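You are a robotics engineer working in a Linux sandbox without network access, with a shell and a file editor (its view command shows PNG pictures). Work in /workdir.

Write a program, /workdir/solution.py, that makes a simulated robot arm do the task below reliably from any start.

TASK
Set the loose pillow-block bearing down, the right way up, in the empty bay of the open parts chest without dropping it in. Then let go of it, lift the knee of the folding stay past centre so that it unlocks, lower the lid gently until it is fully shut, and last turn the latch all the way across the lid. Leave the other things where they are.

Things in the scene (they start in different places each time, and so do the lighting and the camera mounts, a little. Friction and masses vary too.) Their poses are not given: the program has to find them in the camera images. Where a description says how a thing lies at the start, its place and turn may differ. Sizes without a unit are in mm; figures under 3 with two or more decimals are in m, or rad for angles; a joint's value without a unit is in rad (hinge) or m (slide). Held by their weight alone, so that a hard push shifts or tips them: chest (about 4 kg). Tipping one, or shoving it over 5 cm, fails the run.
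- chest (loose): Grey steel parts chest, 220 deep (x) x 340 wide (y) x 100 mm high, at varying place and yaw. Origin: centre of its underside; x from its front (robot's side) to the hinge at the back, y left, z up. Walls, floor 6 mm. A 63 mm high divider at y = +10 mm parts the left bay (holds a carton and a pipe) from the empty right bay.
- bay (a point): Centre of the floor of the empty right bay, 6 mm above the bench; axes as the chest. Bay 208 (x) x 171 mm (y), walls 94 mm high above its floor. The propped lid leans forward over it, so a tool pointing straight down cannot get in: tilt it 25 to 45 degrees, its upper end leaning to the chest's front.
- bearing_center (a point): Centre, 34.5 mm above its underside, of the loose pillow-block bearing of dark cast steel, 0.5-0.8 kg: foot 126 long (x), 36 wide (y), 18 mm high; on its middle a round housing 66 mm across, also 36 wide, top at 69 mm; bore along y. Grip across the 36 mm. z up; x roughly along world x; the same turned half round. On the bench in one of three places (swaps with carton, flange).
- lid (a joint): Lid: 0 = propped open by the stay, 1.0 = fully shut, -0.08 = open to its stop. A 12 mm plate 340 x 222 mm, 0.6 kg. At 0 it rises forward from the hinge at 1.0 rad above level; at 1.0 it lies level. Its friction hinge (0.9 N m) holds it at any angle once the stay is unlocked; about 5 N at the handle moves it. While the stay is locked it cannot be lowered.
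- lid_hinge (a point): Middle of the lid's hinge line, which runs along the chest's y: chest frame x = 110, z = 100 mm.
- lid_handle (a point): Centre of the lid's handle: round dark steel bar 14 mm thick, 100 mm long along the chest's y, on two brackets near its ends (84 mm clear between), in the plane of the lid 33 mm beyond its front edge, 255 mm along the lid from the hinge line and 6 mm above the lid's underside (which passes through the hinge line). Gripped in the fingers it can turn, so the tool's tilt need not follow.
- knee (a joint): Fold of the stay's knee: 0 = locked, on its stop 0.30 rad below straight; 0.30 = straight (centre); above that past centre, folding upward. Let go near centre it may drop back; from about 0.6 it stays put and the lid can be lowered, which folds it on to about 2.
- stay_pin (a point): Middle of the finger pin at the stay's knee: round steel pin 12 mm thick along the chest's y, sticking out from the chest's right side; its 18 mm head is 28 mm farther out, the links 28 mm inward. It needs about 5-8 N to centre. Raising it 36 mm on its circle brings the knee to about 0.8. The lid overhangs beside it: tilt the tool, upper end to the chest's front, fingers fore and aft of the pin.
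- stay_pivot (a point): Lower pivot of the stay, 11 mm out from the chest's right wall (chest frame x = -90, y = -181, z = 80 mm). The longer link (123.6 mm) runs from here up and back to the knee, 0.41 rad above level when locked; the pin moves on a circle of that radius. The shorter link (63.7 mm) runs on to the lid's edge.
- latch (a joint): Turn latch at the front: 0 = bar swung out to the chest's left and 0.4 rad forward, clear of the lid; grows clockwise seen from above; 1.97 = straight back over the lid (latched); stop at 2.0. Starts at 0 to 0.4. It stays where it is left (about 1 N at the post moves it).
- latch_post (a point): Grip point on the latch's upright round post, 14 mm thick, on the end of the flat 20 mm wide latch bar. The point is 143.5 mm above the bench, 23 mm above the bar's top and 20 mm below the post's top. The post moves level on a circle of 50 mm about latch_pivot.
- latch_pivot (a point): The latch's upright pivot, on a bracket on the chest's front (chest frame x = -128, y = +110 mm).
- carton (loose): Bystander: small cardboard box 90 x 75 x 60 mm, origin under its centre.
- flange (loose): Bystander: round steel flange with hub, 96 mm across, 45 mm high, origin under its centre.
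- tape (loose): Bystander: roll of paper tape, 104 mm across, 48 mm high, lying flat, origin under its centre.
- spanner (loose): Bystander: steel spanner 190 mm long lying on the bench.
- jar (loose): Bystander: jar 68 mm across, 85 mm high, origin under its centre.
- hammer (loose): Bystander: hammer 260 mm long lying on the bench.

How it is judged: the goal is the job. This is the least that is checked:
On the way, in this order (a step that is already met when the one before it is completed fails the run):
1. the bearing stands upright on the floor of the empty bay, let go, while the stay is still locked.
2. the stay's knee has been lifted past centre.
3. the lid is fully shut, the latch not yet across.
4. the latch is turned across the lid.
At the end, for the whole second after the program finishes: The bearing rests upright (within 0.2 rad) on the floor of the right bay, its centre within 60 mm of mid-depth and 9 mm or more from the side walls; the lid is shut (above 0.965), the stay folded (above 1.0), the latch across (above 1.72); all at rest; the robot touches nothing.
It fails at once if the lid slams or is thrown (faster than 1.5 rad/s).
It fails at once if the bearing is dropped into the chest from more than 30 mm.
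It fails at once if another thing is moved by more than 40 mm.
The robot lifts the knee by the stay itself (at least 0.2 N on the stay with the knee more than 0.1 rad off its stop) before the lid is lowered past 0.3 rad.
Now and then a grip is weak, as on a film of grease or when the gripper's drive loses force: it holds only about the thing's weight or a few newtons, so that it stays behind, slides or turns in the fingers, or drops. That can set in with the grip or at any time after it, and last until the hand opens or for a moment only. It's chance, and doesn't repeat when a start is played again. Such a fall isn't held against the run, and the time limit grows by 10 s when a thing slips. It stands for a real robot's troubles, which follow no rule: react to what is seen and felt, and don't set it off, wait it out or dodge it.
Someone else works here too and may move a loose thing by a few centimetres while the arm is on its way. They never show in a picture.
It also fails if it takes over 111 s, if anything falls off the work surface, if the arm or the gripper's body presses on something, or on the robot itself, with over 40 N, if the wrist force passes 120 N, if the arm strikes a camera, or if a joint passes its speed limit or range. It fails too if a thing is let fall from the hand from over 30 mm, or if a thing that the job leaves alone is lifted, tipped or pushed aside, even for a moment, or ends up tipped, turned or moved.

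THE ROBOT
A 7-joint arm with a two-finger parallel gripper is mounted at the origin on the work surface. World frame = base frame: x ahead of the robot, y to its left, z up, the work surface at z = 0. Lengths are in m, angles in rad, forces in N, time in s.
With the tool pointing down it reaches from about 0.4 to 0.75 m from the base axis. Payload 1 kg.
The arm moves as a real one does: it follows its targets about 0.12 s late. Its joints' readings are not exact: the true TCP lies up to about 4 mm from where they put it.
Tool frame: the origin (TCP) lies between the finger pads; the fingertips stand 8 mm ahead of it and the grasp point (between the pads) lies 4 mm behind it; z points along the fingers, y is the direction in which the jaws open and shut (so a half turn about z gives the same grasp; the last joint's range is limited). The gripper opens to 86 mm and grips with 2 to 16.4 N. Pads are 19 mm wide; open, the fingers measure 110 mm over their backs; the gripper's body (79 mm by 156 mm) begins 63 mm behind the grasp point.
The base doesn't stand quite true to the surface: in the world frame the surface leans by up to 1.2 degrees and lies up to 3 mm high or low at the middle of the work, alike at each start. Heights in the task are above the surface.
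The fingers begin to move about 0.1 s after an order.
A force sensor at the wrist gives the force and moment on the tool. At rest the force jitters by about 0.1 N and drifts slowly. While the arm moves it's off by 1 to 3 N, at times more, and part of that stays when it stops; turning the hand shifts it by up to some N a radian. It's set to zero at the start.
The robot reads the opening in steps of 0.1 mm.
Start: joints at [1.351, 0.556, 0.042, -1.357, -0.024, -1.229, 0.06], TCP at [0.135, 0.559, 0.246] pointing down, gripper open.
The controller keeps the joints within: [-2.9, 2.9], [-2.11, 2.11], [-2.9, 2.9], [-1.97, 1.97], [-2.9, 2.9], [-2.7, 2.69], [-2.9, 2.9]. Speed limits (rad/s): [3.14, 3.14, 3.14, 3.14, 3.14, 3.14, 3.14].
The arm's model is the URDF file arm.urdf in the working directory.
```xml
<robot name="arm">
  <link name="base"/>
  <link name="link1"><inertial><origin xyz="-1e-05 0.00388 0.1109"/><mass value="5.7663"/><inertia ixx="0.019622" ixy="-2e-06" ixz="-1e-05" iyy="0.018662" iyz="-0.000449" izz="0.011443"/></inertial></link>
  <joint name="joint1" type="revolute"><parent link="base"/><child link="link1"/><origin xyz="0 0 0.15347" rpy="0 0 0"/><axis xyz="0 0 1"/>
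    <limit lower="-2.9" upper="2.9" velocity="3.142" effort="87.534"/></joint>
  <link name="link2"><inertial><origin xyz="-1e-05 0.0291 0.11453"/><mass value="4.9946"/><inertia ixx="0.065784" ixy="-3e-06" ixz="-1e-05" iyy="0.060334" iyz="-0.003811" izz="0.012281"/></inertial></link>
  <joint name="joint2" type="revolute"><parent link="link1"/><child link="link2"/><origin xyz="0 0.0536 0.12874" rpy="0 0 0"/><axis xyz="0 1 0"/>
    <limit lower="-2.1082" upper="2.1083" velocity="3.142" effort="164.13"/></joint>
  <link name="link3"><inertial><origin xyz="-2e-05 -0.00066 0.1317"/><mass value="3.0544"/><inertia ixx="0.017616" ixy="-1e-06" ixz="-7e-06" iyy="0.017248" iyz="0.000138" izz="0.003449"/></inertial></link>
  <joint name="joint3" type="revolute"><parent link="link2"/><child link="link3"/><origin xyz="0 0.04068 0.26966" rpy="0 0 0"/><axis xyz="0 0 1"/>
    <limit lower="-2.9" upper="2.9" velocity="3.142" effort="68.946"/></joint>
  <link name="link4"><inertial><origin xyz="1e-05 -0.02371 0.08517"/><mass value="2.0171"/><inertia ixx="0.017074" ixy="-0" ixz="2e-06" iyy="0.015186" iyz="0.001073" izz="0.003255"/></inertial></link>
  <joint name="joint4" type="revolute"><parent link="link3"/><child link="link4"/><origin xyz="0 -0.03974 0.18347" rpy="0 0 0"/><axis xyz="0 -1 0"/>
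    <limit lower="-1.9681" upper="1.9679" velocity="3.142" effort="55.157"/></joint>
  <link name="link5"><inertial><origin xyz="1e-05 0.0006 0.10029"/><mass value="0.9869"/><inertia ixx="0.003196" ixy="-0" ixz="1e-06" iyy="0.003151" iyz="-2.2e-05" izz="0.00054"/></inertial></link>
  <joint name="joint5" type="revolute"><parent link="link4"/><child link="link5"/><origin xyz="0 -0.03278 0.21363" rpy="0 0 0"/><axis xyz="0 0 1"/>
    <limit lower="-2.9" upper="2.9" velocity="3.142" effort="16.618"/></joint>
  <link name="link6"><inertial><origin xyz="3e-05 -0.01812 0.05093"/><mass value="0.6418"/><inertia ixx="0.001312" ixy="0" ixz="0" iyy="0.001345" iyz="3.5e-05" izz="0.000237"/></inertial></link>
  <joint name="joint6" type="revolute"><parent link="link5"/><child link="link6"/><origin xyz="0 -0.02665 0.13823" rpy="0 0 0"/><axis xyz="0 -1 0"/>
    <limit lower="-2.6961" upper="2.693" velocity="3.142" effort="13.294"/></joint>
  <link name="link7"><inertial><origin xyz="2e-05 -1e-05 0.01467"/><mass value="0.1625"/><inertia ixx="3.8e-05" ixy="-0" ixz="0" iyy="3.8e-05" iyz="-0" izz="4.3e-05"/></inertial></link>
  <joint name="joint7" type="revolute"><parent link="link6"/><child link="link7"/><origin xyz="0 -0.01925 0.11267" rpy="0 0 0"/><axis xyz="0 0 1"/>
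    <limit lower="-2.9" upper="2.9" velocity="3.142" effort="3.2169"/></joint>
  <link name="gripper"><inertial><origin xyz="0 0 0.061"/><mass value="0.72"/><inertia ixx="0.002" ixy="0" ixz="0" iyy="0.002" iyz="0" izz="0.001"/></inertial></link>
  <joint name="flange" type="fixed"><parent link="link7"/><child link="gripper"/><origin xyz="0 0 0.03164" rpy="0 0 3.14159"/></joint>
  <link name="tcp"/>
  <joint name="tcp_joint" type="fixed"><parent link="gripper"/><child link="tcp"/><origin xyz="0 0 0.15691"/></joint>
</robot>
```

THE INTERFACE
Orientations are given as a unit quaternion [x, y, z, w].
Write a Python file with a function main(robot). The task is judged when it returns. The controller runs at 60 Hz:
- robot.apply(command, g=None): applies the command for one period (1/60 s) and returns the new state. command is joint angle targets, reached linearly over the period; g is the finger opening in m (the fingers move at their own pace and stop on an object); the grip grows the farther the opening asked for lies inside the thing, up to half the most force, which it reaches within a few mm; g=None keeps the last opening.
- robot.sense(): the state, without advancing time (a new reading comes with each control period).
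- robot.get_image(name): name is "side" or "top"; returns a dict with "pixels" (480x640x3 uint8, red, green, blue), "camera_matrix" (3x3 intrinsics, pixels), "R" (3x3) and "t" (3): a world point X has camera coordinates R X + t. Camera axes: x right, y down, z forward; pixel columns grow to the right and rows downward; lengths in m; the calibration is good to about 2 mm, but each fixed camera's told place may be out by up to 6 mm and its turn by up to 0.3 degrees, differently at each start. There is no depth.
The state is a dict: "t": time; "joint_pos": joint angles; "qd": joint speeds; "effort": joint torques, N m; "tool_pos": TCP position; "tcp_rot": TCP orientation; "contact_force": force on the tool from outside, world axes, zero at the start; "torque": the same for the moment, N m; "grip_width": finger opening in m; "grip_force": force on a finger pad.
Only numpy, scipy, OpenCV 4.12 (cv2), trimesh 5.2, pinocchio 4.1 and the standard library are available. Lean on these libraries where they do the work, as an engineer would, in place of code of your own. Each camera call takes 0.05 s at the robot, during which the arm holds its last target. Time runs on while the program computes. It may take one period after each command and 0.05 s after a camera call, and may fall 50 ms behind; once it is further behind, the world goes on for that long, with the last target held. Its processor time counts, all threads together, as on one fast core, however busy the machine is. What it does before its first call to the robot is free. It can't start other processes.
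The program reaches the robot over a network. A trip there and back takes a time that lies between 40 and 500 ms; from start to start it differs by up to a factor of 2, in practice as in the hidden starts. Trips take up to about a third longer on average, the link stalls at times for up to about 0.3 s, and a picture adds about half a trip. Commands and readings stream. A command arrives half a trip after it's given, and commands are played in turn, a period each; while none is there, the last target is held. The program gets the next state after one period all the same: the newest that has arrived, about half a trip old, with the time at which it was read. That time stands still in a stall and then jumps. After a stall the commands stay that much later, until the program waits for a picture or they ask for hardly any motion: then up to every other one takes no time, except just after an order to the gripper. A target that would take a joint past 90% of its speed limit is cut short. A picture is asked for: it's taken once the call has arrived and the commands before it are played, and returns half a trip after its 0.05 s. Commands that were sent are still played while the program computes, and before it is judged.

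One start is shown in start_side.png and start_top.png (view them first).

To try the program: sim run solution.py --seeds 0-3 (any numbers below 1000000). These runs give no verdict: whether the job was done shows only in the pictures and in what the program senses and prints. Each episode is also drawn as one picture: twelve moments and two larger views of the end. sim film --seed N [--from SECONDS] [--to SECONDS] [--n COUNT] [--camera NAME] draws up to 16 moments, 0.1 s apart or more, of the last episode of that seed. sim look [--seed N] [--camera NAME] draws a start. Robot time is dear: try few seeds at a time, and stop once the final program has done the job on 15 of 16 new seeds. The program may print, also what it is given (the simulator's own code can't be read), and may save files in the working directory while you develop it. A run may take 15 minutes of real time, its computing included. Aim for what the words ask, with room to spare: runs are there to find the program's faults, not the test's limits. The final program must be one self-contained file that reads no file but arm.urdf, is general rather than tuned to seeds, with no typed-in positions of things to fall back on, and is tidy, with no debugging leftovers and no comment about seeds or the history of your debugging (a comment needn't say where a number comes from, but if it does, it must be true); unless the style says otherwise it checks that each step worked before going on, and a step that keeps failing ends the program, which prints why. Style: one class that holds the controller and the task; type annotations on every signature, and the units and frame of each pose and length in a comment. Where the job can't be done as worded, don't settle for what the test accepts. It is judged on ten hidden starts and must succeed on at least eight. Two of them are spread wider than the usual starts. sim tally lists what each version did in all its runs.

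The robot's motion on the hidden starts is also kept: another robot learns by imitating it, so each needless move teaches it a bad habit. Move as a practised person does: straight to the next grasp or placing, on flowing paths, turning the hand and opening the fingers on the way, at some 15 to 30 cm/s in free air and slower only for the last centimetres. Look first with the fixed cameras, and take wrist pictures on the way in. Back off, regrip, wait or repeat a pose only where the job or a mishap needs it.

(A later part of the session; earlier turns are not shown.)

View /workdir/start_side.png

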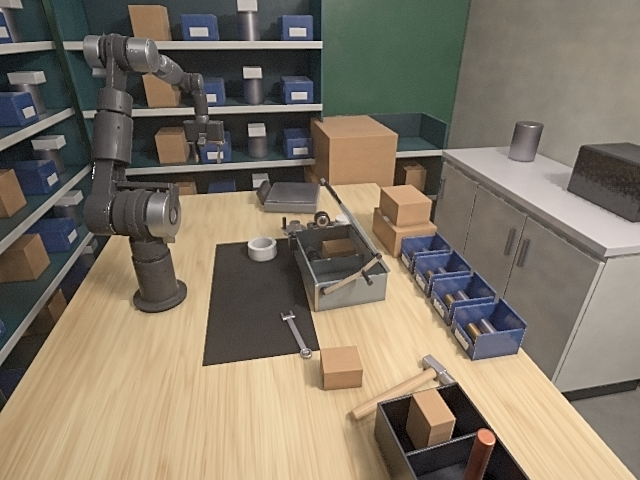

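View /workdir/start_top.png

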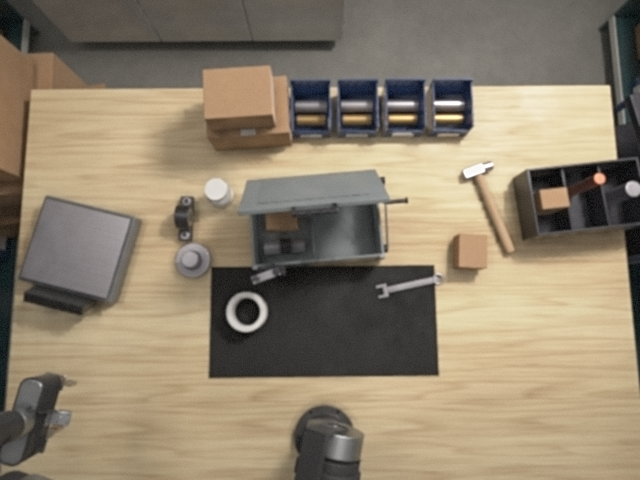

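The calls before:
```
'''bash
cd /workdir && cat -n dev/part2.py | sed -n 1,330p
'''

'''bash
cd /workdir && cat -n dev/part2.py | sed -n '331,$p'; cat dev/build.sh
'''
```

```text
     1	
     2	
     3	# ---------------------------------------------------------------- the hand and its poses
     4	
     5	# A Key is one pose of the arm: the grasp point (x, y, z; m, bench frame), the hand's heading (yaw),
     6	# its lean towards the rear of that heading (tilt) and to its right (roll), its turn about its own
     7	# axis (spin), and joint 3, which swings the elbow out sideways (all rad).
     8	Key = np.ndarray
     9	YAW, TILT, ROLL, SPIN, ELBOW = range(3, 8)
    10	Leg = tuple[Key, float]     # a key to go to, and the speed (m/s) to go at
    11	
    12	RATE = 60               # Hz
    13	PAD = 0.004             # m, grasp point behind the TCP
    14	WRIST = 0.297           # m, grasp point to the wrist's axis
    15	SHOULDER = np.array([0.0, 0.0, 0.282])      # m, world
    16	NEAREST_WRIST = 0.380   # m from the shoulder; nearer, the elbow joint meets its limit
    17	SWING = -1.15           # rad; an elbow swung out folds tighter and keeps the wrist off its singularity
    18	LEAN = 0.46             # rad, tilt that gets the hand under the propped lid
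    19	FORE_AFT = -np.pi / 2   # rad, spin that makes the jaws open along the chest's x
    20	FAST, CARRY, NEAR, CREEP = 0.28, 0.22, 0.08, 0.025      # m/s
    21	TURN = 1.2              # rad/s
    22	TRIES = 4               # attempts at a step before giving up
    23	BUMP = 12.0             # N, change of wrist force that counts as running into something
    24	# Where to search, as middle and reach (m, m, rad; bench frame).
    25	WORK_AREA = np.array([0.50, 0.0, 0.0]), (0.25, 0.60, 1.56)
    26	CHEST_AREA = np.array([0.58, 0.0, 0.0]), (0.16, 0.28, 0.48)
    27	SEEN, SEEN_AGAIN = 0.32, 0.23       # match needed to find the bearing, and to recognise it under the hand
    28	GRIP_HEIGHT = 0.052     # m above the bearing's underside, well above its centre of mass
    29	OPEN = 0.056            # m between the pads to take or leave the bearing; wider might touch its neighbours
    30	BAR_OPEN = 0.038        # m between the pads to take the pin, the handle or the post
    31	BEARING_WIDTH, PIN_WIDTH, BAR_WIDTH = 0.036, 0.012, 0.014   # m
    32	KNEE_OVER, KNEE_SAFE = 0.74, 0.65       # rad, rise of the long link: aimed for, and enough to stay put
    33	SET_DOWN = np.array([0.008, -0.070, 0.006])     # m, chest frame, the bearing's underside in the bay
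    34	
    35	# Tool frame, m: the gripper's body, and the housing that sticks out of one side of it.
    36	HAND = [(box((-.021, -.078, -.155), (.021, .078, -.067)), HERE),
    37	        (box((-.059, -.016, -.100), (-.021, .016, -.067)), HERE)]
    38	FINGER = box((-.010, -.006, -.067), (.010, .006, .008))
    39	
    40	
    41	def tool_frame(key: Key) -> Frame:
    42	    """World pose of the TCP at a key."""
    43	    turn = pin.rpy.rpyToMatrix(key[ROLL], -key[TILT], key[YAW]) @ pin.rpy.rpyToMatrix(np.pi, 0, key[SPIN])
    44	    return BENCH @ pin.SE3(turn, key[:3] + PAD * turn[:, 2]).homogeneous
    45	
    46	
    47	def key_at(spot: Spot, point: Sequence[float], tilt: float = 0.0, spin: float = 0.0,
    48	           roll: float = 0.0) -> Key:
    49	    """Key with the grasp point at `point` (m) in the frame of the thing standing at `spot`."""
    50	    place = carry(frame((spot[0], spot[1], 0), (0, 0, spot[2])), point)
    51	    return np.r_[place, spot[2], tilt, roll, spin, SWING]
    52	
    53	
    54	def shifted(key: Key, back: float = 0.0, up: float = 0.0) -> Key:
    55	    """A key drawn `back` m along the fingers and raised `up` m off the bench."""
    56	    axis = BENCH[:3, :3].T @ tool_frame(key)[:3, 2]
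    57	    return key + np.r_[(0, 0, up) - back * axis, np.zeros(5)]
    58	
    59	
    60	def eased(keys: Array) -> Array:
    61	    """Keys (n, 8) tilted less, as far as needed to keep the wrist within the elbow's range."""
    62	    keys = keys.copy()
    63	    for _ in range(4):
    64	        axes = Rotation.from_euler("ZYX", keys[:, YAW:SPIN] * (1, -1, 1)).apply((0, 0, 1))
    65	        short = NEAREST_WRIST - np.linalg.norm(carry(BENCH, keys[:, :3] + WRIST * axes) - SHOULDER, axis=1)
    66	        keys[:, TILT] -= short.clip(0) / WRIST
    67	    return keys
    68	
    69	
    70	def hand_model(key: Key, opening: float) -> Model:
    71	    """The gripper in the world frame at a key, `opening` m between the pads."""
    72	    fingers = [(FINGER, frame((0, side * (opening / 2 + 0.006), 0))) for side in (-1, 1)]
    73	    return placed(HAND + fingers, tool_frame(key))
    74	
    75	
    76	def clearance(moving: Model, fixed: Model) -> float:
    77	    """A lower bound (m) on the gap between two models' edges and faces; negative if they overlap."""
    78	    gaps = []
    79	    for one, other in ((moving, fixed), (fixed, moving)):
    80	        points = np.vstack([carry(at, part["points"]) for part, at in one])
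    81	        for part, at in other:
    82	            planes = part["planes"] @ np.linalg.inv(at)
    83	            gaps.append((points @ planes[:, :3].T + planes[:, 3]).max(1).min())
    84	    return float(min(gaps))
    85	
    86	
    87	class ChestTask:
    88	    """Drives the arm through the job, checking each step by sight and touch."""
    89	
    90	    def __init__(self, robot: Any) -> None:
    91	        self.model = pin.buildModelFromUrdf("arm.urdf")
    92	        self.data = self.model.createData()
    93	        self.tcp = self.model.getFrameId("tcp")
    94	        self.robot = robot
    95	        self.state = robot.sense()
    96	        self.joints = np.array(self.state["joint_pos"])     # rad, the last target sent
    97	        self.key = self.key_of(self.joints)                 # the same target as a key
    98	        self.lookout = self.key                             # from here the arm hides nothing
    99	        self.opening = float(self.state["grip_width"])      # m, the last order to the fingers
   100	        self.forces = [self.state["contact_force"]]         # N, world, one per period
   101	        self.unloaded = self.force()                        # N, world, just before the last grip
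   102	        self.trail = [self.key]                             # the keys sent, one per period
   103	        self.fixes = {"top": HERE, "side": HERE}            # corrections to the cameras' told poses
   104	        self.chest = self.bearing = np.zeros(3)             # spots
   105	        self.floor = 0.0                                    # m, what the bearing stands on, above the bench
   106	        self.lost = False                                   # whether the bearing has to be searched for
   107	        self.rise, self.lid, self.latch = STAY_LOCKED, 0.0, 0.0     # rad
   108	
   109	    # ------------------------------------------------------------ controller
   110	
   111	    def key_of(self, joints: Array) -> Key:
   112	        """The key, with no spin, of joint angles (rad)."""
   113	        pin.framesForwardKinematics(self.model, self.data, joints)
   114	        pose = np.linalg.inv(BENCH) @ self.data.oMf[self.tcp].homogeneous @ frame((0, 0, -PAD), (np.pi, 0, 0))
   115	        roll, pitch, yaw = pin.rpy.matrixToRpy(pose[:3, :3])
   116	        return np.r_[pose[:3, 3], yaw, -pitch, roll, 0.0, joints[2]]
   117	
   118	    def solve(self, key: Key, guess: Array) -> Array:
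   119	        """Joint angles (rad) for a key, starting from a nearby guess."""
   120	        target, joints, free = pin.SE3(tool_frame(key)), guess.copy(), [0, 1, 3, 4, 5, 6]
   121	        joints[2] = key[ELBOW]
   122	        for _ in range(20):
   123	            pin.framesForwardKinematics(self.model, self.data, joints)
   124	            error = pin.log6(self.data.oMf[self.tcp].actInv(target)).vector
   125	            if np.abs(error).max() < 5e-5:
   126	                if np.all(np.abs(joints) < self.model.upperPositionLimit - 0.01):
   127	                    return joints
   128	                break
   129	            jacobian = pin.computeFrameJacobian(self.model, self.data, joints, self.tcp)[:, free]
   130	            joints[free] += np.linalg.solve(jacobian.T @ jacobian + 1e-6 * np.eye(6), jacobian.T @ error)
   131	        raise RuntimeError(f"the arm cannot reach {key[:3].round(3)}")
   132	
   133	    def plan(self, legs: Sequence[Leg], blend: float) -> tuple[Array, Array]:
   134	        """Keys and joints, one per period, through legs whose corners are rounded over `blend` s."""
   135	        corners = eased(np.array([self.key, *(key for key, _ in legs)]))
   136	        steps = np.diff(corners, axis=0)
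   137	        seconds = np.maximum(np.linalg.norm(steps[:, :3], axis=1) / [speed for _, speed in legs],
   138	                             np.abs(steps[:, 3:]).max(1) / TURN)
   139	        while True:
   140	            times = np.r_[0, np.cumsum(seconds + 1e-6)]
   141	            ticks = np.arange(-blend / 2, times[-1] + blend / 2 + 1 / RATE, 1 / RATE)
   142	            window = np.hanning(2 * int(blend * RATE / 2) + 1)
   143	            keys = eased(np.array([np.interp(ticks, times, column) for column in corners.T]).T)
   144	            keys = convolve1d(keys, window / window.sum(), axis=0, mode="nearest")
   145	            joints = [self.joints]
   146	            for key in keys:
   147	                joints.append(self.solve(key, joints[-1]))
   148	            hurried = np.abs(np.diff(joints, axis=0)).max(1) * RATE > 2.0
   149	            if not hurried.any():
   150	                return keys, np.array(joints[1:])
   151	            seconds[np.unique(np.searchsorted(times[1:-1], ticks[hurried]))] *= 1.3
   152	            blend *= 1.1
   153	            if blend > 2.0:
   154	                raise RuntimeError("the path runs through a singular pose")
   155	
   156	    def tick(self) -> None:
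   157	        """Send the present targets for one period and take in the reading."""
   158	        self.state = self.robot.apply(self.joints, self.opening)
   159	        self.forces.append(self.state["contact_force"])
   160	        self.trail.append(self.key)
   161	
   162	    def force(self, periods: int = 6) -> Array:
   163	        """Wrist force (N, world) averaged over the last periods."""
   164	        return np.mean(self.forces[-periods:], axis=0)
   165	
   166	    def jolt(self) -> float:
   167	        """How far the wrist force (N) is from both its recent and its empty-handed value."""
   168	        usual = np.array([np.median(self.forces[-50:], axis=0), self.unloaded])
   169	        return float(np.linalg.norm(self.force(3) - usual, axis=1).min())
   170	
   171	    def move(self, legs: Sequence[Leg], blend: float = 0.45, opening: float | None = None,
   172	             limit: float = BUMP, until: Callable[[], bool] | None = None) -> bool:
   173	        """Flow through legs, setting the fingers to `opening` m half way, or until `until` holds.
   174	
   175	        On a bump of over `limit` N the hand draws back the way it came and the result is False.
   176	        """
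   177	        keys, path = self.plan(legs, blend)
   178	        for period, (self.key, self.joints) in enumerate(zip(keys, path)):
   179	            if opening is not None and period >= len(keys) // 2:
   180	                self.opening = opening
   181	            self.tick()
   182	            if self.jolt() > limit:
   183	                LOG("BUMP", self.force(3), self.in_chest(self.key[:3]))
   184	                self.draw_back()
   185	                return False
   186	            if until and until():
   187	                break
   188	        return True
   189	
   190	    def draw_back(self) -> None:
   191	        """Return to where the hand was 3 cm before the place at which it is now felt to be."""
   192	        trail = np.array(self.trail[-4 * RATE:])
   193	        gaps = np.linalg.norm(carry(BENCH, trail[:, :3]) - self.state["tool_pos"], axis=1)
   194	        earlier = np.flatnonzero(gaps[:gaps.argmin()] > 0.03)
   195	        self.move([(trail[earlier[-1] if len(earlier) else 0], CARRY)], 0.2, limit=np.inf)
   196	        self.settle()
   197	
   198	    def wait(self, seconds: float, until: Callable[[], bool] | None = None) -> None:
   199	        """Hold still for `seconds`, or less if `until` comes true."""
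   200	        for _ in range(round(seconds * RATE)):
   201	            if until and until():
   202	                return
   203	            self.tick()
   204	
   205	    def deflection(self) -> Array:
   206	        """How far (m, world) the readings put the TCP from its target."""
   207	        return self.state["tool_pos"] - tool_frame(self.key)[:3, 3]
   208	
   209	    def settle(self) -> None:
   210	        """Wait until the readings, which come late, show the arm at rest at its target."""
   211	        self.wait(1.0, lambda: np.linalg.norm(self.deflection()) < 0.008 and np.abs(self.state["qd"]).max() < 0.025)
   212	
   213	    def grip(self, width: float) -> bool:
   214	        """Shut the fingers until they stall; True if that is on something about `width` m thick."""
   215	        self.unloaded = self.force(12)
   216	        self.opening, before, widths = 0.0, self.state["grip_width"], {}
   217	
   218	        def stalled() -> bool:
   219	            """Whether the fingers have moved and then stopped, by the readings' own clock."""
   220	            now, reading = self.state["t"], self.state["grip_width"]
   221	            widths[now] = reading
   222	            earlier = [w for t, w in widths.items() if t < now - 0.06]
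   223	            return bool(earlier) and earlier[-1] - reading < 0.0004 and reading < before - 0.004
   224	
   225	        self.wait(2.0, stalled)
   226	        LOG("grip", self.state["grip_width"], self.state["grip_force"], self.force(), self.deflection())
   227	        return self.holds(width) and self.state["grip_width"] < width + 0.014
   228	
   229	    def holds(self, width: float) -> bool:
   230	        """Whether the shut fingers still have something `width` m thick between them."""
   231	        return self.opening < width and self.state["grip_width"] > width - 0.005
   232	
   233	    def release(self, opening: float) -> None:
   234	        """Open the fingers to `opening` m; the arm's next move starts once they have begun to."""
   235	        self.opening = opening
   236	        self.wait(0.15)
   237	
   238	    # ------------------------------------------------------------ seeing
   239	
   240	    def look(self, *names: str) -> list[View]:
   241	        """Pictures from the named cameras, with the arm's links masked."""
   242	        views = [make_view(self.robot.get_image(name), self.fixes[name]) for name in names]
   243	        pin.framesForwardKinematics(self.model, self.data, self.joints)
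   244	        chain = np.array([self.data.oMi[j].translation for j in range(2, 8)]
   245	                         + [carry(self.data.oMf[self.tcp].homogeneous, (0, 0, -0.18))])
   246	        radii = (0.075, 0.065, 0.050, 0.040, 0.036, 0.028)     # m, shoulder to flange
   247	        for view in views:
   248	            pixels, depth = project(view, chain).astype(int).tolist(), carry(view["E"], chain)[:, 2]
   249	            for i, radius in enumerate(radii):
   250	                thickness = int(2 * radius * view["K"][0, 0] / depth[i:i + 2].min())
   251	                cv2.line(view["arm"], pixels[i], pixels[i + 1], 1, thickness)
   252	        return views
   253	
   254	    def hand(self) -> Model:
   255	        """The gripper as it is now, world frame."""
   256	        return hand_model(self.key, self.opening)
   257	
   258	    def chest_parts(self) -> Model:
   259	        """The open chest with its stay locked, and its latch, world frame."""
   260	        return placed(WALLS + propped(STAY_LOCKED) + latch_model(self.latch) + [(BRACKET, HERE)], standing(self.chest))
   261	
   262	    def in_chest(self, place: Array) -> Array:
   263	        """A point (m) of the bench frame in the chest frame."""
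   264	        return carry(np.linalg.inv(standing(self.chest)) @ BENCH, place)
   265	
   266	    def follow_chest(self, view: View, model: Model) -> bool:
   267	        """Search for the chest, shaped as `model`, if it matches badly; True if it had been moved."""
   268	        hand = self.hand()
   269	        score = match([view], model, standing(self.chest), hand)
   270	        LOG("follow", score)
   271	        if score > 0.47:
   272	            return False
   273	        spot = find_chest(view, model, self.chest, (0.048, 0.048, 0.16))
   274	        spot = refine([view], model, spot, hand)
   275	        LOG("followed", spot - self.chest, match([view], model, standing(spot), hand))
   276	        moved = match([view], model, standing(spot), hand) > score + 0.1
   277	        if moved:
   278	            self.chest = spot
   279	        return moved
   280	
   281	    def read_linkage(self, shape: Callable[[float], Model], values: Array) -> float:
   282	        """Which of `values` (rad) the side camera shows the stay and lid to be at."""
   283	        view = self.look("side")[0]
   284	        for _ in range(2):
   285	            value = find_joint([view], shape, values, self.chest, self.hand())
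   286	            if not self.follow_chest(view, WALLS + shape(value)):
   287	                break
   288	        return value
   289	
   290	    def survey(self) -> str | None:
   291	        """Find the chest, its latch and the bearing, and true up the cameras."""
   292	        self.fixes = {"top": HERE, "side": HERE}
   293	        views = self.look("top", "side")
   294	        above = find_chest(views[0], OPEN_CHEST, *CHEST_AREA)
   295	        beside = find_chest(views[1], OPEN_CHEST, above, (0.024, 0.024, 0))
   296	        self.chest, fixes = calibrate(views, [above, beside])
   297	        self.fixes = dict(zip(self.fixes, fixes))
   298	        views = [view | {"E": fix @ view["E"]} for view, fix in zip(views, fixes)]
   299	        if match(views, OPEN_CHEST, standing(self.chest)) < 0.35:
   300	            return "the chest is not to be seen"
   301	        self.latch = find_joint(views, latch_model, np.arange(-0.04, 0.5, 0.04), self.chest,
   302	                                placed(OPEN_CHEST, standing(self.chest)))
   303	        score, self.bearing = find_bearing(views, *WORK_AREA, self.chest_parts())
   304	        LOG("survey", self.chest, self.latch, self.bearing, score)
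   305	        return None if score > SEEN else "the bearing is not to be seen"
   306	
   307	    def follow_bearing(self) -> bool:
   308	        """From just above the bearing, see whether it has been moved; False if it is out of sight."""
   309	        views, others = [], self.chest_parts() + self.hand()
   310	        right = self.in_chest(np.r_[self.bearing[:2], 0])[1] < -0.17      # there the forearm hides it from above
   311	        for name in ("side", "top") if right else ("top", "side"):
   312	            views += self.look(name)
   313	            score, spot = refind_bearing(views, self.bearing, others, self.floor)
   314	            LOG("relook", spot - self.bearing, score)
   315	            moved = np.any(np.abs(spot - self.bearing) > (0.003, 0.004, 0.1))
   316	            if score > SEEN_AGAIN and not moved:
   317	                break
   318	        if score > SEEN_AGAIN and moved:
   319	            self.bearing = spot
   320	        self.follow_chest(views[-1], OPEN_CHEST)
   321	        return score > SEEN_AGAIN
   322	
   323	    def seek_bearing(self) -> bool:
   324	        """Take the empty hand out of the way and search the bench and the chest for the bearing."""
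   325	        if np.linalg.norm(self.key[:3] - self.lookout[:3]) > 0.01:
   326	            _, y, z = self.in_chest(self.key[:3])
   327	            legs = [(shifted(self.key, back=max(0.19 - z, 0.01)), 0.15)]
   328	            if y < 0.24:
   329	                legs += [(self.in_front(max(y, -0.18)), CARRY), (self.in_front(0.24), FAST)]
   330	            self.move(legs + [(self.lookout, FAST)], 0.6, opening=OPEN)
```

```text
   331	        views = self.look("top", "side")
   332	        self.follow_chest(views[1], OPEN_CHEST)
   333	        others, inside = self.chest_parts(), (np.r_[self.chest[:2], 0], (0.08, 0.15, 1.56))
   334	        found = [(*find_bearing(views, *WORK_AREA, others), 0.0),
   335	                 (*find_bearing(views, *inside, others, SET_DOWN[2]), SET_DOWN[2])]
   336	        LOG("seek", found)
   337	        score, spot, _ = max(found, key=first)
   338	        if score > SEEN:
   339	            x, y, _ = self.in_chest(np.r_[spot[:2], 0])
   340	            self.bearing, self.floor = spot, SET_DOWN[2] if abs(x) < 0.11 and abs(y) < 0.17 else 0.0
   341	        return score > SEEN
   342	
   343	    # ------------------------------------------------------------ the job
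   344	
   345	    def in_front(self, y: float) -> Key:
   346	        """Key in the free air before the open lid, `y` m left of the chest's middle."""
   347	        return key_at(self.chest, (-0.12, y, 0.26), 0.2)
   348	
   349	    def bearing_grasp(self) -> Key:
   350	        """Key that grips the bearing's housing, leaning away from the chest only if it is in the way."""
   351	        side, chest = np.sign(self.in_chest(np.r_[self.bearing[:2], 0])[1]), self.chest_parts()
   352	        options = []
   353	        for roll in (0.0, 0.12, 0.24, 0.36):
   354	            key = key_at(self.bearing, (0, 0, self.floor + GRIP_HEIGHT), LEAN, roll=-side * roll)
   355	            options.append((clearance(hand_model(key, OPEN), chest), key))
   356	            if options[-1][0] > 0.012:
   357	                break
   358	        gap, key = max(options, key=first)
   359	        if gap < -0.004:
   360	            raise RuntimeError("the bearing stands too close to the chest for the hand")
   361	        return key
   362	
   363	    def pick_bearing(self) -> str | None:
   364	        """Go to the bearing, round the front of the lid if need be, and grip its housing."""
   365	        hover = shifted(self.bearing_grasp(), back=0.07)
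   366	        side, here = np.sign(self.in_chest(hover[:3])[1]), self.in_chest(self.key[:3])
   367	        legs = []
   368	        if side * here[1] < -0.2:
   369	            legs = [(self.in_front(-side * 0.18), FAST), (self.in_front(side * 0.14), FAST)]
   370	        if np.linalg.norm(hover[:3] - self.key[:3]) > 0.10:
   371	            legs.append((shifted(hover, back=0.06), FAST))
   372	        if not self.move(legs + [(hover, CARRY)], 0.6, opening=OPEN):
   373	            return "the hand bumped into something on the way to the bearing"
   374	        if not self.follow_bearing():
   375	            self.lost = True
   376	            return "the bearing is no longer where it was"
   377	        grasp = self.bearing_grasp()
   378	        if not self.move([(shifted(grasp, back=0.055), 0.12), (grasp, NEAR)], 0.3):
   379	            return "the fingers struck something at the bearing"
   380	        if not self.grip(BEARING_WIDTH):
   381	            self.release(OPEN)
   382	            return "the fingers missed the bearing"
   383	        return None
   384	
   385	    def carry_legs(self) -> list[Leg]:
   386	        """The way from the hand to the bay's floor: up, along the lane under the lid, and down."""
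   387	        def over(x: float, y: float, z: float) -> Key:
   388	            """Key with the bearing's underside at this point (m, chest frame)."""
   389	            return key_at(self.chest, (x, y, z + GRIP_HEIGHT), LEAN)
   390	
   391	        x, y, z = self.in_chest(self.key[:3])
   392	        side = np.sign(y - SET_DOWN[1])
   393	        lane_x, lane_z = (-0.030, 0.135) if side > 0 else (-0.050, 0.160)   # m; the right lane clears the stay
   394	        legs = []
   395	        if z < 0.09:
   396	            legs += [(shifted(self.key, up=0.015), NEAR),
   397	                     (shifted(self.key, up=0.065) if side > 0 else shifted(self.key, back=0.07), 0.15)]
   398	        if x < -0.12 and abs(y) < 0.24:      # out past the latch first
   399	            legs.append((over(x, side * 0.25, 0.10), CARRY))
   400	        if x < -0.12 or abs(y) > 0.2:
   401	            legs += [(over(lane_x - 0.02, side * max(abs(y) - 0.08, 0.27), lane_z - 0.01), CARRY),
   402	                     (over(lane_x, side * 0.22, lane_z), CARRY)]
   403	        return legs + [(over(max(lane_x, -0.04), SET_DOWN[1] + side * 0.04, lane_z), CARRY),
   404	                       (over(-0.022, SET_DOWN[1], 0.100), 0.15), (over(*SET_DOWN + (0, 0, 0.026)), 0.12)]
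   405	
   406	    def stow_bearing(self) -> str | None:
   407	        """Pick the bearing up, carry it in under the lid and set it down in the right bay."""
   408	        if self.lost:
   409	            if not self.seek_bearing():
   410	                return "no upright bearing is to be seen"
   411	            self.lost = False
   412	            x, y, _ = self.in_chest(np.r_[self.bearing[:2], 0])
   413	            if self.floor and abs(x) < 0.055 and -0.150 < y < -0.007:
   414	                return None
   415	        if not self.holds(BEARING_WIDTH) and (trouble := self.pick_bearing()):
   416	            return trouble
   417	        down = key_at(self.chest, SET_DOWN + (0, 0, GRIP_HEIGHT - 0.002), LEAN)
   418	        legs = self.carry_legs() + [(shifted(down, up=0.010), NEAR), (down, CREEP)]
   419	        hanging = [self.unloaded[2] - 6.0]      # N, upward force on the hand while the bearing hangs in it
   420	
   421	        def dropped() -> bool:
   422	            """Whether the fingers are empty; notes the hanging weight on the way."""
   423	            if self.state["tool_pos"][2] > 0.11:
   424	                hanging.append(self.state["contact_force"][2])
   425	            return not self.holds(BEARING_WIDTH)
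   426	
   427	        def borne() -> bool:
   428	            """Whether the floor has taken the bearing's weight."""
   429	            return self.force()[2] - np.median(hanging[-30:]) > 4.0
   430	
   431	        if not self.move(legs, limit=25.0, until=dropped):
   432	            self.follow_chest(self.look("side")[0], OPEN_CHEST)
   433	            return "the bearing bumped into something"
   434	        self.wait(1.0, lambda: dropped() or np.linalg.norm(self.deflection()) < 0.010 and borne())
   435	        if not dropped() and not borne():
   436	            self.move([(shifted(down, up=-0.010), 0.012)], 0.2, until=borne)
   437	        LOG("down", self.force(), np.median(hanging[-30:] or [0]), self.deflection())
   438	        if dropped():
   439	            self.lost = np.linalg.norm(self.state["tool_pos"][:2] - self.bearing[:2]) > 0.06
   440	            return "the bearing slipped out of the fingers"
   441	        if not borne():
   442	            return "the bay's floor was not felt"
   443	        self.release(OPEN)
   444	        self.follow_chest(self.look("side")[0], OPEN_CHEST)
   445	        return None
   446	
   447	    def pin_key(self, rise: float) -> Key:
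   448	        """Key that holds the stay's pin, leaning out from the lid, with the long link at `rise` rad."""
   449	        return key_at(self.chest, carry(stay_frame(rise), (STAY_LINK, -0.031, 0)), LEAN, FORE_AFT, 0.3)
   450	
   451	    def take_bar(self, way: list[Leg], grasp: Key, width: float, name: str) -> str | None:
   452	        """Go by `way` to a round bar `width` m thick, come down on it along the fingers and grip it."""
   453	        legs = way + [(shifted(grasp, back=0.042), 0.18), (shifted(grasp, back=0.02), 0.12), (grasp, 0.06)]
   454	        if not self.move(legs, opening=BAR_OPEN):
   455	            return f"the hand bumped into something on the way to the {name}"
   456	        return None if self.grip(width) else f"the fingers missed the {name}"
   457	
   458	    def lift_knee(self) -> str | None:
   459	        """Take the stay's pin and raise it on its circle until the knee is well past centre."""
   460	        _, y, z = self.in_chest(self.key[:3])
   461	        way = []
   462	        if z < 0.09:        # out of the bay
   463	            way = [(shifted(self.key, back=0.04), 0.12), (key_at(self.chest, (-0.060, -0.085, 0.165), LEAN), CARRY)]
   464	        elif y > 0:         # back from a search
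   465	            way = [(self.in_front(0.18), FAST), (self.in_front(-0.10), FAST)]
   466	        if way:
   467	            way.append((key_at(self.chest, (-0.070, -0.230, 0.175), LEAN, FORE_AFT, 0.3), CARRY))
   468	        trouble = self.take_bar(way, self.pin_key(self.rise), PIN_WIDTH, "pin")
   469	        if not trouble:
   470	            self.move([(self.pin_key(rise), 0.05) for rise in np.linspace(self.rise, KNEE_OVER, 6)[1:]], 0.3, limit=30.0)
   471	        self.release(BAR_OPEN)
   472	        self.rise = self.read_linkage(propped, np.arange(STAY_LOCKED, KNEE_OVER + 0.02, 0.015))
   473	        self.lid = lid_for(self.rise)
   474	        LOG("rise", self.rise, self.lid)
   475	        return None if self.rise > KNEE_SAFE else trouble or "the knee did not come past centre"
   476	
   477	    def handle_key(self, lid: float, y: float = 0.0) -> Key:
   478	        """Key that holds the lid's handle, `y` m left of its middle, at joint value `lid` rad."""
   479	        return key_at(self.chest, carry(lid_frame(lid), (-0.255, y, 0.006)), 0.35 * (1 - lid), FORE_AFT)
   480	
   481	    def shut_lid(self) -> str | None:
   482	        """Take the handle and lower the lid until it is felt to lie on the rim."""
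   483	        way = []
   484	        if self.in_chest(self.key[:3])[1] < -0.1:
   485	            way = [(shifted(self.key, back=0.03), 0.12),
   486	                   (key_at(self.chest, (-0.085, -0.195, 0.300), 0.35, FORE_AFT, 0.2), FAST),
   487	                   (shifted(self.handle_key(self.lid, -0.04), back=0.065), FAST)]
   488	        trouble = self.take_bar(way, self.handle_key(self.lid), BAR_WIDTH, "handle")
   489	        if not trouble:
   490	            trouble = self.lower_lid()
   491	        self.release(0.028)     # m; one finger stands in the gap between the handle and the lid
   492	        self.lid = self.read_linkage(folded, np.linspace(0, 1, 51) if trouble else np.ones(1))
   493	        LOG("lid", self.lid)
   494	        return trouble
   495	
   496	    def lower_lid(self) -> str | None:
   497	        """With the handle in the fingers, swing the lid down and press until the rim pushes back."""
   498	        shut = self.handle_key(1.0)
   499	        legs = [(self.handle_key(lid), 0.14) for lid in np.arange(self.lid + 0.06, 0.93, 0.06)]
   500	        legs += [(shut, 0.05), (shifted(shut, up=-0.020), 0.016)]
   501	
   502	        def landed() -> bool:
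   503	            """Whether the lid is down at the rim and pushes back."""
   504	            low = self.state["tool_pos"][2] < tool_frame(shut)[2, 3] + 0.008
   505	            return low and self.force()[2] - self.unloaded[2] > 8.0
   506	
   507	        if not self.move(legs, limit=30.0, until=lambda: landed() or not self.holds(BAR_WIDTH)):
   508	            return "the lid is blocked"
   509	        self.wait(0.5, lambda: landed() or not self.holds(BAR_WIDTH))
   510	        LOG("shut", self.force(), self.key[2] - shut[2], self.deflection())
   511	        return None if landed() else "the handle slipped in the fingers"
   512	
   513	    def post_key(self, latch: float) -> Key:
   514	        """Key that holds the latch's post at joint value `latch` rad, the jaws about along its travel."""
   515	        key = key_at(self.chest, carry(latch_frame(latch), (LATCH_RADIUS, 0, 0.148)))
   516	        least = np.arctan2(key[1], key[0]) - key[YAW] - 3.1     # rad; more would run out the last joint
   517	        key[SPIN] = max(FORE_AFT + 0.25 - 0.62 * latch, least)
   518	        return key
   519	
   520	    def turn_latch(self) -> str | None:
   521	        """Take the post, swing the latch across the lid to its stop and lift the hand clear."""
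   522	        way = []
   523	        if self.key[2] < 0.13:
   524	            way = [(shifted(self.key, up=0.04), 0.12),
   525	                   (key_at(self.chest, (-0.145, 0.05, 0.195), 0.0, FORE_AFT), CARRY)]
   526	        trouble = self.take_bar(way, self.post_key(self.latch), BAR_WIDTH, "latch post")
   527	        if not trouble:
   528	            legs = [(self.post_key(latch), NEAR) for latch in np.arange(self.latch + 0.15, 1.88, 0.15)]
   529	            free = self.move(legs + [(self.post_key(2.05), CREEP)], 0.3, limit=25.0)
   530	            self.settle()
   531	            LOG("latched", self.force() - self.unloaded, self.deflection(), self.state["grip_width"])
   532	            if not free or np.linalg.norm(self.deflection()) > 0.009:
   533	                trouble = "the latch is blocked"
   534	            elif abs(self.state["grip_width"] - BAR_WIDTH) > 0.002:
   535	                trouble = "the post slipped in the fingers"
   536	        self.release(BAR_OPEN)
   537	        self.move([(shifted(self.key, up=0.06), 0.15)], limit=30.0)
   538	        if trouble:
   539	            views, chest = self.look("side", "top"), WALLS + folded(1.0)
   540	            self.follow_chest(views[0], chest)
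   541	            self.latch = find_joint(views, latch_model, np.arange(0, 2.01, 0.05), self.chest,
   542	                                    self.hand() + placed(chest, standing(self.chest)))
   543	            LOG("latch", self.latch)
   544	        return trouble if self.latch < 1.9 else None
   545	
   546	    def run(self) -> None:
   547	        """Do the steps in order; one that keeps failing ends the program."""
   548	        for step in (self.survey, self.stow_bearing, self.lift_knee, self.shut_lid, self.turn_latch):
   549	            for _ in range(TRIES):
   550	                try:
   551	                    trouble = step()
   552	                except RuntimeError as error:
   553	                    print(f"Stopped in {step.__name__}: {error}.")
   554	                    return
   555	                if trouble is None:
   556	                    break
   557	                print(f"{step.__name__}: {trouble}.")
   558	            else:
   559	                print(f"Stopped: {step.__name__} failed {TRIES} times.")
   560	                return
   561	        print("Done: bearing stowed, lid shut and latched.")
   562	
   563	
   564	def main(robot: Any) -> None:
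   565	    """Entry point."""
   566	    ChestTask(robot).run()
cd /workdir; cat dev/part1.py dev/part2.py > dev/sol_log.py; grep -v '^ *LOG(' dev/sol_log.py > solution.py
```

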